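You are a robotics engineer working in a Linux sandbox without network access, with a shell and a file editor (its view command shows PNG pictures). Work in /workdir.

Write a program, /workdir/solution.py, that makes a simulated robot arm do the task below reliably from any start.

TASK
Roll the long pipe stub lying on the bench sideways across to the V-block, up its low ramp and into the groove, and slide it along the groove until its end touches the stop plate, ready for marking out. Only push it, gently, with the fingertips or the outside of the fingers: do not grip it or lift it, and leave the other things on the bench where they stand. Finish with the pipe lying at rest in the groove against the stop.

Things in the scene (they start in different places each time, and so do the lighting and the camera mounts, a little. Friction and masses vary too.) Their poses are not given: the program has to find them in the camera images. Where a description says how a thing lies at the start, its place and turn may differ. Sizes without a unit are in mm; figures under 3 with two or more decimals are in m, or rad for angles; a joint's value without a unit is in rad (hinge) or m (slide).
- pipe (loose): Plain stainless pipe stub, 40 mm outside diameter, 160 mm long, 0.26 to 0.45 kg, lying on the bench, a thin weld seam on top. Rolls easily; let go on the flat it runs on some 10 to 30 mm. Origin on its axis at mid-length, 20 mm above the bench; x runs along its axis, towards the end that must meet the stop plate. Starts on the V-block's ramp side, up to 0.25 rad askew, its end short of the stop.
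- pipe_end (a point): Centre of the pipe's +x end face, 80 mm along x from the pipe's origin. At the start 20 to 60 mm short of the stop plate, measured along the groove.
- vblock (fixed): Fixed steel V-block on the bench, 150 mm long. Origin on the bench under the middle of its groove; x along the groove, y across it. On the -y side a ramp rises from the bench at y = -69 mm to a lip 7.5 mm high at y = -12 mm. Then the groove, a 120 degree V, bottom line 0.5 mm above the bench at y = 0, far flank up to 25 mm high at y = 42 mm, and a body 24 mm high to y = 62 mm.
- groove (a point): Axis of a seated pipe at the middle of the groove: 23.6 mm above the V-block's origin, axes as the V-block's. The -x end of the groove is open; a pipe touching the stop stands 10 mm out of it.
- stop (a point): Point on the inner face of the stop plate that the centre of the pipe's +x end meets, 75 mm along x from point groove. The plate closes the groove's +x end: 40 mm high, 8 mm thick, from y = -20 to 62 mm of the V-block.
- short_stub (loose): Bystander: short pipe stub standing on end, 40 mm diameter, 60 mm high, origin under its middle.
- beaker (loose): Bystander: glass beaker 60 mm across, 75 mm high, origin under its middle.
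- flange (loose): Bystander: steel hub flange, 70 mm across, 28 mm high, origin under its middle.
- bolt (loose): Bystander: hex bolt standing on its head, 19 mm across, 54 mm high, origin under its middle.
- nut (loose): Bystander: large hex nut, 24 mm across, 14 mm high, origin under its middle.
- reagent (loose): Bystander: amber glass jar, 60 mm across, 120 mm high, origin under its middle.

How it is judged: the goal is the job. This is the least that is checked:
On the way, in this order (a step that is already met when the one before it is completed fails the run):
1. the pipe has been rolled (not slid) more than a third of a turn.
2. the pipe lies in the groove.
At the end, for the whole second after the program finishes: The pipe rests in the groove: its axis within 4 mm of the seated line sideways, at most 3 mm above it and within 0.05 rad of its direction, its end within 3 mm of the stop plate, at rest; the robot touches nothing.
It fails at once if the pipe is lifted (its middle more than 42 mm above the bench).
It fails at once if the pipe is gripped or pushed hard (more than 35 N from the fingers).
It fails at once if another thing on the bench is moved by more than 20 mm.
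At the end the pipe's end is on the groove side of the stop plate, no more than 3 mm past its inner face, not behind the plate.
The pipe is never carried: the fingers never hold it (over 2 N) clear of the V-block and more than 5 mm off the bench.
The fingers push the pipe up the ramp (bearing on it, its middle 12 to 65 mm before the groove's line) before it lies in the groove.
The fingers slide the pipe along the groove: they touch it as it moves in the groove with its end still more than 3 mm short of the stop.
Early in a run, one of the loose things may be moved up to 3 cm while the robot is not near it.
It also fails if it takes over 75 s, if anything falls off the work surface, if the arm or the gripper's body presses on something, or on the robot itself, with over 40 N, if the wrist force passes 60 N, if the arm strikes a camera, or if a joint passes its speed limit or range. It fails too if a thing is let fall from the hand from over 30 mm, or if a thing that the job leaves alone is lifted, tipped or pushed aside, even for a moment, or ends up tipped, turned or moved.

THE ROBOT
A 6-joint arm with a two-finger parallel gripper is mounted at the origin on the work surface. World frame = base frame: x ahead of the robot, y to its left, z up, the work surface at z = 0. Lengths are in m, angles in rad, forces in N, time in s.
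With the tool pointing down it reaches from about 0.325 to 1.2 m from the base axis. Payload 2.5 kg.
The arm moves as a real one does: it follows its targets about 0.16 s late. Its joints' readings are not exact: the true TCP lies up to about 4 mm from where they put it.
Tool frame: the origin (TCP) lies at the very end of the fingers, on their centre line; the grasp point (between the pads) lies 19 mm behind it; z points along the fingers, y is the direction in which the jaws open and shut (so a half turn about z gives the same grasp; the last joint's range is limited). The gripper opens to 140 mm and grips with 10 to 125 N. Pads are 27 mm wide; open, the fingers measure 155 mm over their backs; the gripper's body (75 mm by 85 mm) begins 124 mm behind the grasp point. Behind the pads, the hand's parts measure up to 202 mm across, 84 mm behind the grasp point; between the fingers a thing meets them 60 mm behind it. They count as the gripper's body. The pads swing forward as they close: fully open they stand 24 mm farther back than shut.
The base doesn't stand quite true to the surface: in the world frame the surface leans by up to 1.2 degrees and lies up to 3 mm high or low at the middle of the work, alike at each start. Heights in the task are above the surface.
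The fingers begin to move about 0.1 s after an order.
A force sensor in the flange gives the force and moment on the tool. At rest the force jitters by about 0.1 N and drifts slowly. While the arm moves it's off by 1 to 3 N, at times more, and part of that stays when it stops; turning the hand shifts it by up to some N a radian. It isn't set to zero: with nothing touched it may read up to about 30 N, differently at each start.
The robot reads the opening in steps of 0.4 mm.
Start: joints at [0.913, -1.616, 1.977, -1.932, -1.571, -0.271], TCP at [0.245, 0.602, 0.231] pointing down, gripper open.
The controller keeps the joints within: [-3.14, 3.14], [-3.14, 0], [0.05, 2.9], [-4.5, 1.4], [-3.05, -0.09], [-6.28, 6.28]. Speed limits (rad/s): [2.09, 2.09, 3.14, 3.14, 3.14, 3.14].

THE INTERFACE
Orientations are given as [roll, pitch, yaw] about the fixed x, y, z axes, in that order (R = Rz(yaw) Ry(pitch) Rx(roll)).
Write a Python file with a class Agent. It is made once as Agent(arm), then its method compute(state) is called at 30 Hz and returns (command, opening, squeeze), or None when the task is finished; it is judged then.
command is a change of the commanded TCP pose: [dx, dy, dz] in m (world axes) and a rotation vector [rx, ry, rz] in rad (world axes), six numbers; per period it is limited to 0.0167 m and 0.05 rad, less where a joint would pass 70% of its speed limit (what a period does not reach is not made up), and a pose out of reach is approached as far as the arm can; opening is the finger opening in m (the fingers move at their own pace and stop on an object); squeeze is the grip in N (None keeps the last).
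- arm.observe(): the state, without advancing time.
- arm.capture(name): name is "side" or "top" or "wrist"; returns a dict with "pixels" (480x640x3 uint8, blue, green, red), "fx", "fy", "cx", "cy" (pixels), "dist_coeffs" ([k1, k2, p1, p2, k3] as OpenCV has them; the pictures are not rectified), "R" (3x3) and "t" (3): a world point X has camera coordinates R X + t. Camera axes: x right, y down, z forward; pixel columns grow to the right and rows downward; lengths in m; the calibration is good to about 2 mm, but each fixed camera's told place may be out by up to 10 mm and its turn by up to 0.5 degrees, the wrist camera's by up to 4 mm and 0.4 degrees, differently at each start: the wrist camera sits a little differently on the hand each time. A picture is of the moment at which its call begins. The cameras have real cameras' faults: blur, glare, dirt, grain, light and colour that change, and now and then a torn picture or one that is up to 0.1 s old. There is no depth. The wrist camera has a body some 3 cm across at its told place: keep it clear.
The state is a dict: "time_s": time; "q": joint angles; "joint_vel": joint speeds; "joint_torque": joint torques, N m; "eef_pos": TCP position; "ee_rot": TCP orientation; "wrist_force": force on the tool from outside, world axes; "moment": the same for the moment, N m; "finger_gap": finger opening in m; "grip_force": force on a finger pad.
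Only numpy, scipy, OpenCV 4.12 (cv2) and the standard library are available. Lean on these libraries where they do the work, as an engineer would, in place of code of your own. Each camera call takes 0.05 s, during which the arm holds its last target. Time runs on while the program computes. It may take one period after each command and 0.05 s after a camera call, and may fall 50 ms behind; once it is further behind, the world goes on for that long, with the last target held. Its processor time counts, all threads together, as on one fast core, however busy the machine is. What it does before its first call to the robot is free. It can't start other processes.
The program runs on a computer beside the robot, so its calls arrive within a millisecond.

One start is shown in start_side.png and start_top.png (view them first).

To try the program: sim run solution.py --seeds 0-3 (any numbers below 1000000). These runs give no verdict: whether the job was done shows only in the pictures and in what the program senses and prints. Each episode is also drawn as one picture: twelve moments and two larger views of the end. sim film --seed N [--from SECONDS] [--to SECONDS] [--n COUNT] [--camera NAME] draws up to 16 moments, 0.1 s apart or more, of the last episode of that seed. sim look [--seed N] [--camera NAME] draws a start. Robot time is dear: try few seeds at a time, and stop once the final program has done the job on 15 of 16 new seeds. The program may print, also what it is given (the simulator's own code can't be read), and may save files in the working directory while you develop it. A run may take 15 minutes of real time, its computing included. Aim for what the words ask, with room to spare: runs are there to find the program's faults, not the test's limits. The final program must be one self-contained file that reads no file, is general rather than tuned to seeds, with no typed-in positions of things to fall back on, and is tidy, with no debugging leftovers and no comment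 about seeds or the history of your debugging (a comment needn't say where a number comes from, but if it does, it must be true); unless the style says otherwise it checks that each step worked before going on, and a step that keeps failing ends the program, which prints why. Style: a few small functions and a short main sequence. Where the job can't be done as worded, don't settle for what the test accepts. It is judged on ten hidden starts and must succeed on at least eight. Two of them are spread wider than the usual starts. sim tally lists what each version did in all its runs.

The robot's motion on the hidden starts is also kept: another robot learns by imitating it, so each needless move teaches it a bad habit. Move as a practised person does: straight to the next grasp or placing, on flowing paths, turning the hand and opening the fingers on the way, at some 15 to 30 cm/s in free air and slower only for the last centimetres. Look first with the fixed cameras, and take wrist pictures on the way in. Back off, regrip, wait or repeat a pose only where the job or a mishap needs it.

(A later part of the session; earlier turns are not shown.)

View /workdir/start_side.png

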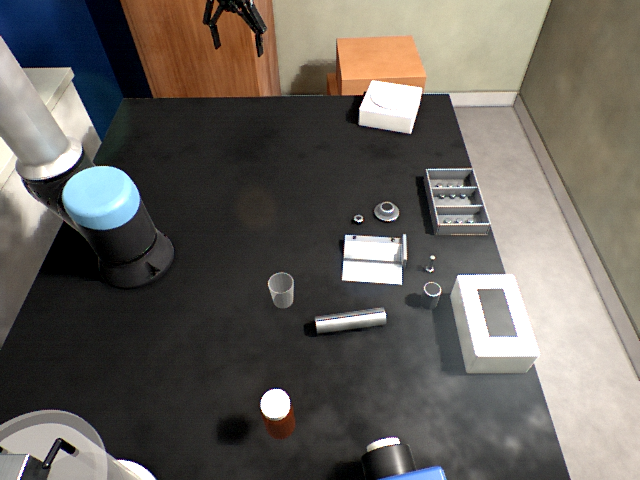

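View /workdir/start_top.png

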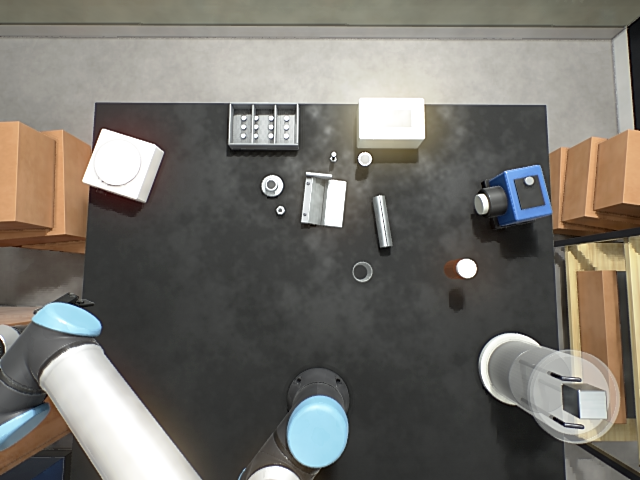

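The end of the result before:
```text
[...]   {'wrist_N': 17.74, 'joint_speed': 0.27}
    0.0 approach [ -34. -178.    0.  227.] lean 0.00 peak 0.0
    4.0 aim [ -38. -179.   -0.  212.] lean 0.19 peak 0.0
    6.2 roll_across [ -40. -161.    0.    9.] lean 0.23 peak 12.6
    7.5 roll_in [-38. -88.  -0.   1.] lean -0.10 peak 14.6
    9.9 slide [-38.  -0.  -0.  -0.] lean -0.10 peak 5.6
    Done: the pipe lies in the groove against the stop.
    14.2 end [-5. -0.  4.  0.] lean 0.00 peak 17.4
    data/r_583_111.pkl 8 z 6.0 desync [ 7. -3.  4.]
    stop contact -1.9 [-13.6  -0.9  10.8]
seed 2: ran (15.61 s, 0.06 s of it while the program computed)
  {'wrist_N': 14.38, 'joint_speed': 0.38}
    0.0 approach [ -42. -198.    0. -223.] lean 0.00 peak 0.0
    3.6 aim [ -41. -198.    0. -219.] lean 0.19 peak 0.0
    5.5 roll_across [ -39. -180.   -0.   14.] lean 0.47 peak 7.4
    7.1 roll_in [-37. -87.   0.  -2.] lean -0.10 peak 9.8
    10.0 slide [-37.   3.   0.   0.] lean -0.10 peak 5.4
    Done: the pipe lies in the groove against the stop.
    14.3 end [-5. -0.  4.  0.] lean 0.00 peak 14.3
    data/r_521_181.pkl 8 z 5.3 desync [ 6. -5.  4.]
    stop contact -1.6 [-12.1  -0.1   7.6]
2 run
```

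```bash
cd /workdir; awk 'length>120' solution.py; sim run solution.py --seeds 200-207 | grep -v -e printed -e drawn | sed 's/peaks (.*): //' | paste - - -
```

```text
seed 200: ran (14.4 s, 0.05 s of it while the program computed)	  {'wrist_N': 15.91, 'joint_speed': 0.32}	    Done: the pipe lies in the groove against the stop.
seed 201: ran (13.44 s, 0.07 s of it while the program computed)	  {'wrist_N': 15.94, 'joint_speed': 0.34}	    Done: the pipe lies in the groove against the stop.
seed 202: ran (15.57 s, 0.11 s of it while the program computed)	  {'wrist_N': 14.72, 'joint_speed': 0.34}	    Done: the pipe lies in the groove against the stop.
seed 203: ran (12.92 s, 0.05 s of it while the program computed)	  {'wrist_N': 14.32, 'joint_speed': 0.37}	    Done: the pipe lies in the groove against the stop.
seed 204: ran (13.72 s)	  {'wrist_N': 15.12, 'joint_speed': 0.34}	    Done: the pipe lies in the groove against the stop.
seed 205: ran (16.17 s, 0.07 s of it while the program computed)	  {'wrist_N': 14.88, 'joint_speed': 0.33}	    Done: the pipe lies in the groove against the stop.
seed 206: ran (15.43 s, 0.05 s of it while the program computed)	  {'wrist_N': 17.02, 'joint_speed': 0.35}	    Done: the pipe lies in the groove against the stop.
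seed 207: ran (15.52 s, 0.05 s of it while the program computed)	  {'wrist_N': 14.77, 'joint_speed': 0.29}	    Done: the pipe lies in the groove against the stop.
8 run
```

```bash
cd /workdir; sim run solution.py --seeds 208-215 | grep -v -e printed -e drawn | sed 's/peaks (.*): //' | paste - - -; python3 - <<'E'
import cv2,glob,numpy as np,os
W=[];D=[]
for k in range(200,216):
    im=cv2.imread(max(glob.glob(f'pics/film_*_{k}.png'),key=os.path.getmtime))
    w=cv2.resize(im[735:975,240:560],(480,360),interpolation=cv2.INTER_CUBIC); cv2.putText(w,str(k),(5,25),0,.8,(0,255,255),2); W.append(w)
    a=im[0:225,0:300]; b=im[450:675,900:1200]
    d=np.dstack([b[...,1],b[...,1],a[...,1]])[55:215,90:250]; D.append(cv2.resize(d,(480,480),interpolation=cv2.INTER_CUBIC))
for n,L in(('x',W),('y',D)): cv2.imwrite(f'pics/{n}.png',np.vstack([np.hstack(L[i:i+4]) for i in range(0,16,4)]))
E
```

View /workdir/pics/x.png

View /workdir/pics/y.png

```text
seed 208: ran (13.91 s, 0.06 s of it while the program computed)	  {'wrist_N': 16.13, 'joint_speed': 0.31}	    Done: the pipe lies in the groove against the stop.
seed 209: ran (14.87 s, 0.05 s of it while the program computed)	  {'wrist_N': 18.4, 'joint_speed': 0.29}	    Done: the pipe lies in the groove against the stop.
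seed 210: ran (14.57 s, 0.05 s of it while the program computed)	  {'wrist_N': 16.15, 'joint_speed': 0.35}	    Done: the pipe lies in the groove against the stop.
seed 211: ran (12.91 s, 0.06 s of it while the program computed)	  {'wrist_N': 15.54, 'joint_speed': 0.36}	    Done: the pipe lies in the groove against the stop.
seed 212: ran (16.25 s, 0.05 s of it while the program computed)	  {'wrist_N': 15.27, 'joint_speed': 0.32}	    Done: the pipe lies in the groove against the stop.
seed 213: ran (14.04 s, 0.06 s of it while the program computed)	  {'wrist_N': 15.63, 'joint_speed': 0.31}	    Done: the pipe lies in the groove against the stop.
seed 214: ran (14.47 s)	  {'wrist_N': 13.73, 'joint_speed': 0.35}	    Done: the pipe lies in the groove against the stop.
seed 215: ran (14.93 s)	  {'wrist_N': 16.01, 'joint_speed': 0.32}	    Done: the pipe lies in the groove against the stop.
8 run
```

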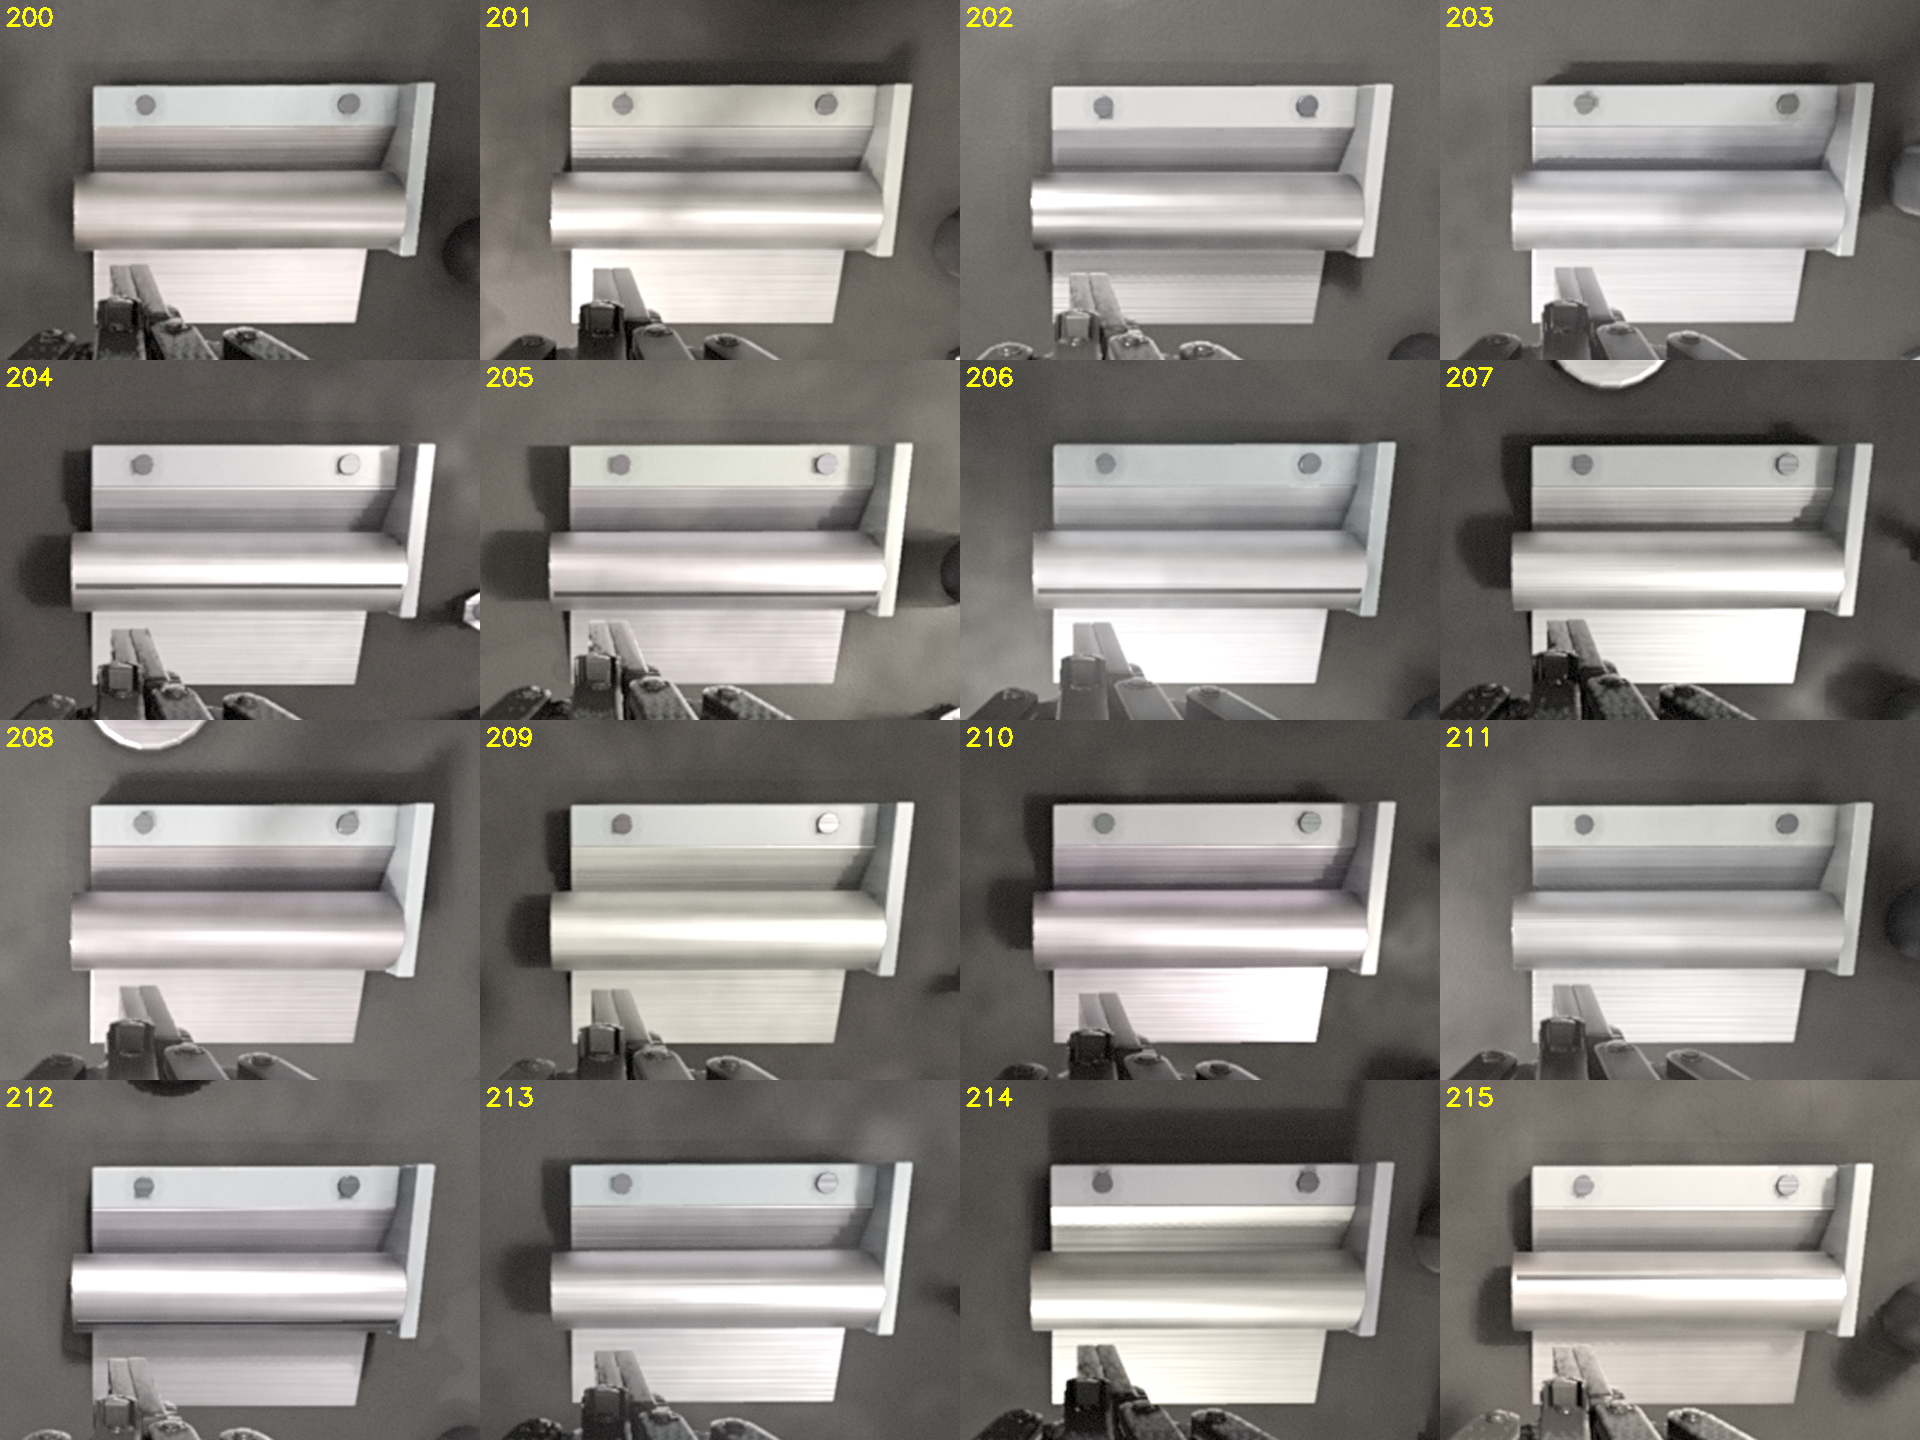

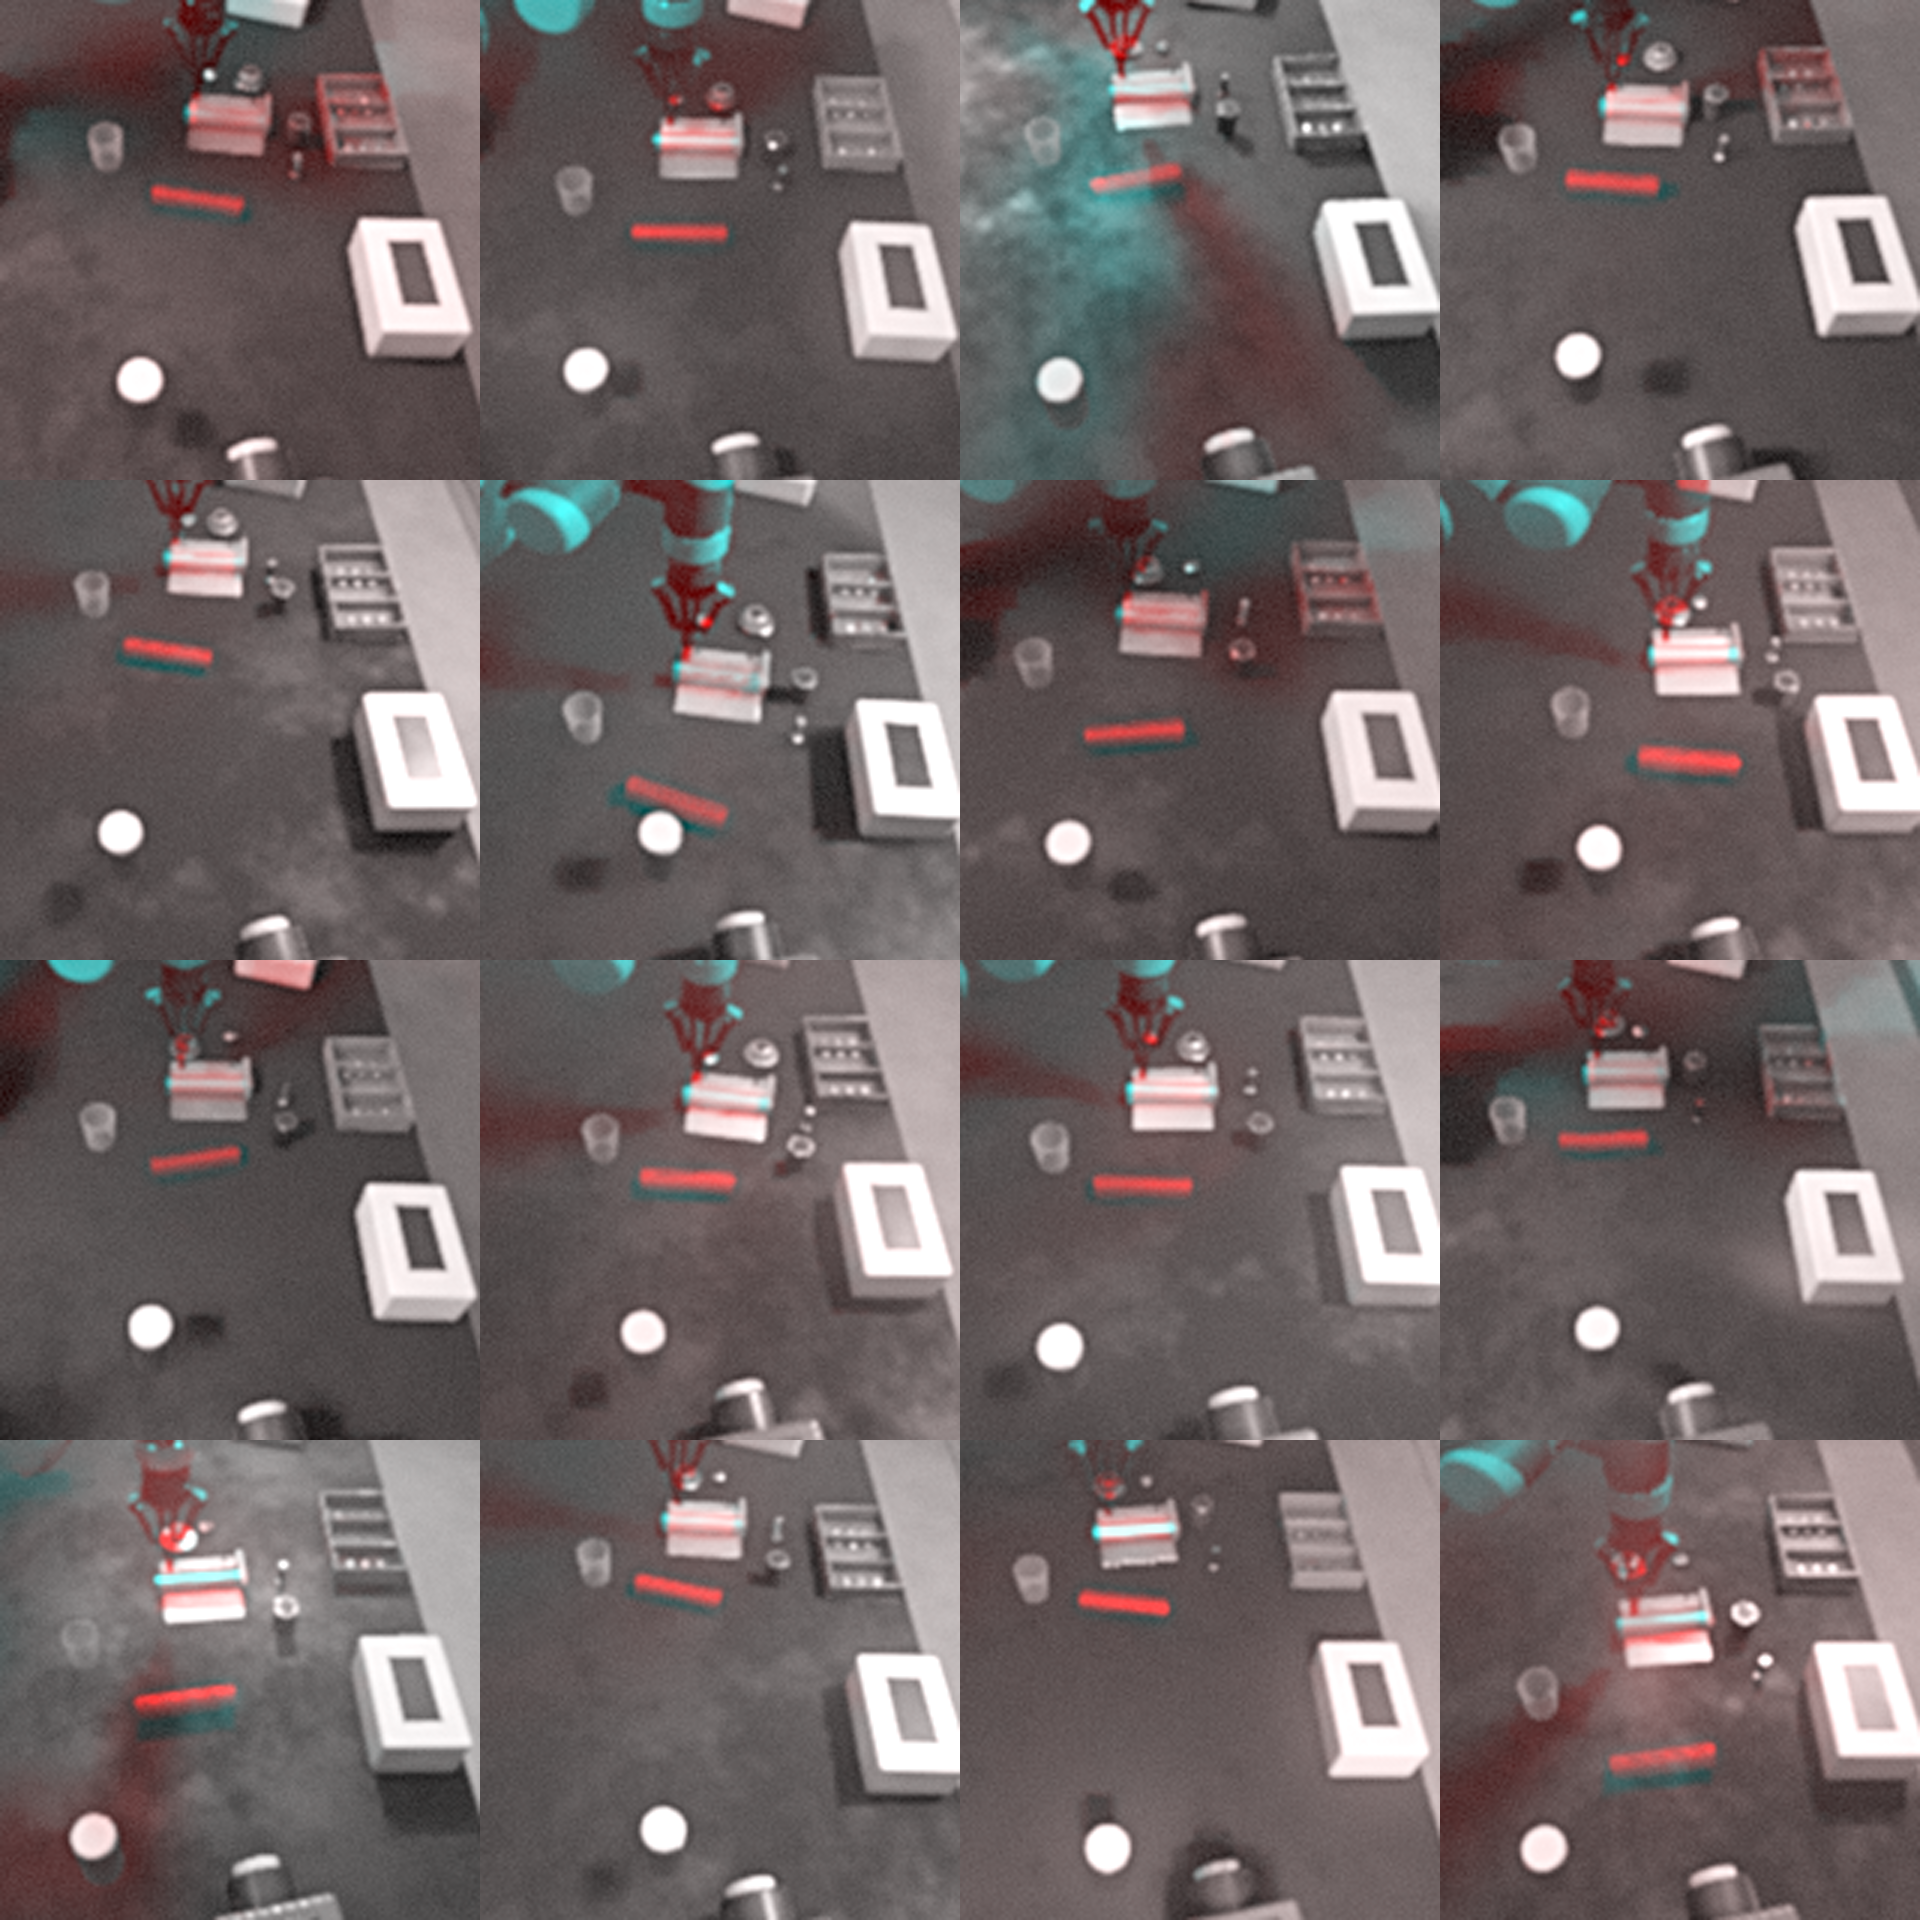

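```bash
cd /workdir; sim film --seed 205 --from 3.2 --to 5.4 --n 8 --camera wrist; sim tally solution.py | tail -12; python3 -m pyflakes solution.py 2>/dev/null; wc -l solution.py; grep -n -i -e seed -e "open(" solution.py
```

```text
picture: /workdir/pics/part_0_205.png
version 7, dev/exp.py: 6 runs, on seeds 0,2,6-8,11; peak wrist force 17 N, highest fall 0 mm, largest shift of a thing to be left alone 0 mm
version 8, dev/stress1.py: 3 runs, on seeds 12-14; peak wrist force 18 N, highest fall 0 mm, largest shift of a thing to be left alone 0 mm
version 9, dev/stress2.py: 2 runs, on seeds 7,11; peak wrist force 18 N, highest fall 0 mm, largest shift of a thing to be left alone 0 mm
version 10, dev/stress2.py: 1 runs, on seeds 0; peak wrist force 16 N, highest fall 0 mm, largest shift of a thing to be left alone 0 mm
version 11, dev/stress1.py: 3 runs, on seeds 9,15-16; peak wrist force 26 N, highest fall 0 mm, largest shift of a thing to be left alone 0 mm
version 12, dev/stress1.py: 1 runs, on seeds 16; peak wrist force 17 N, highest fall 0 mm, largest shift of a thing to be left alone 0 mm
version 13, dev/exp.py: 5 runs, on seeds 17-21; peak wrist force 17 N, highest fall 0 mm, largest shift of a thing to be left alone 0 mm
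version 14, solution.py: 8 runs, on seeds 100-107; peak wrist force 17 N, highest fall 0 mm, largest shift of a thing to be left alone 0 mm
version 15, dev/exp.py: 1 runs, on seeds 102; peak wrist force 16 N, highest fall 0 mm, largest shift of a thing to be left alone 0 mm
version 16, dev/exp.py: 2 runs, on seeds 18,102; peak wrist force 17 N, highest fall 0 mm, largest shift of a thing to be left alone 0 mm
version 17, dev/stress2.py: 2 runs, on seeds 2,9; peak wrist force 18 N, highest fall 0 mm, largest shift of a thing to be left alone 0 mm
version 18, solution.py as it stands: 16 runs, on seeds 200-215; peak wrist force 18 N, highest fall 0 mm, largest shift of a thing to be left alone 0 mm
462 solution.py
```

View /workdir/pics/part_0_205.png

```bash
cd /workdir; sim tally | head -9
```

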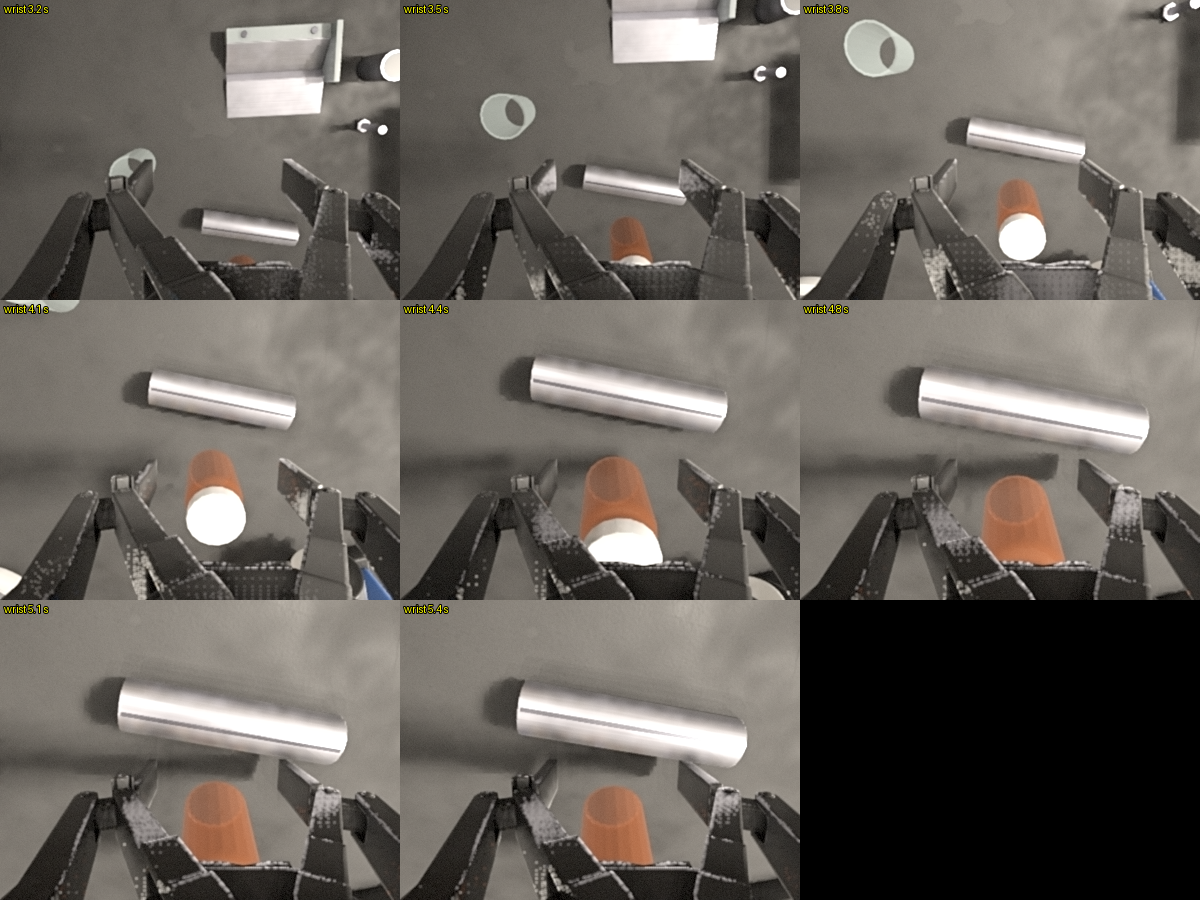

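```text
versions 1-6: 28 runs
version 7, dev/exp.py: 6 runs, on seeds 0,2,6-8,11; peak wrist force 17 N, highest fall 0 mm, largest shift of a thing to be left alone 0 mm
version 8, dev/stress1.py: 3 runs, on seeds 12-14; peak wrist force 18 N, highest fall 0 mm, largest shift of a thing to be left alone 0 mm
version 9, dev/stress2.py: 2 runs, on seeds 7,11; peak wrist force 18 N, highest fall 0 mm, largest shift of a thing to be left alone 0 mm
version 10, dev/stress2.py: 1 runs, on seeds 0; peak wrist force 16 N, highest fall 0 mm, largest shift of a thing to be left alone 0 mm
version 11, dev/stress1.py: 3 runs, on seeds 9,15-16; peak wrist force 26 N, highest fall 0 mm, largest shift of a thing to be left alone 0 mm
version 12, dev/stress1.py: 1 runs, on seeds 16; peak wrist force 17 N, highest fall 0 mm, largest shift of a thing to be left alone 0 mm
version 13, dev/exp.py: 5 runs, on seeds 17-21; peak wrist force 17 N, highest fall 0 mm, largest shift of a thing to be left alone 0 mm
version 14, solution.py: 8 runs, on seeds 100-107; peak wrist force 17 N, highest fall 0 mm, largest shift of a thing to be left alone 0 mm
```

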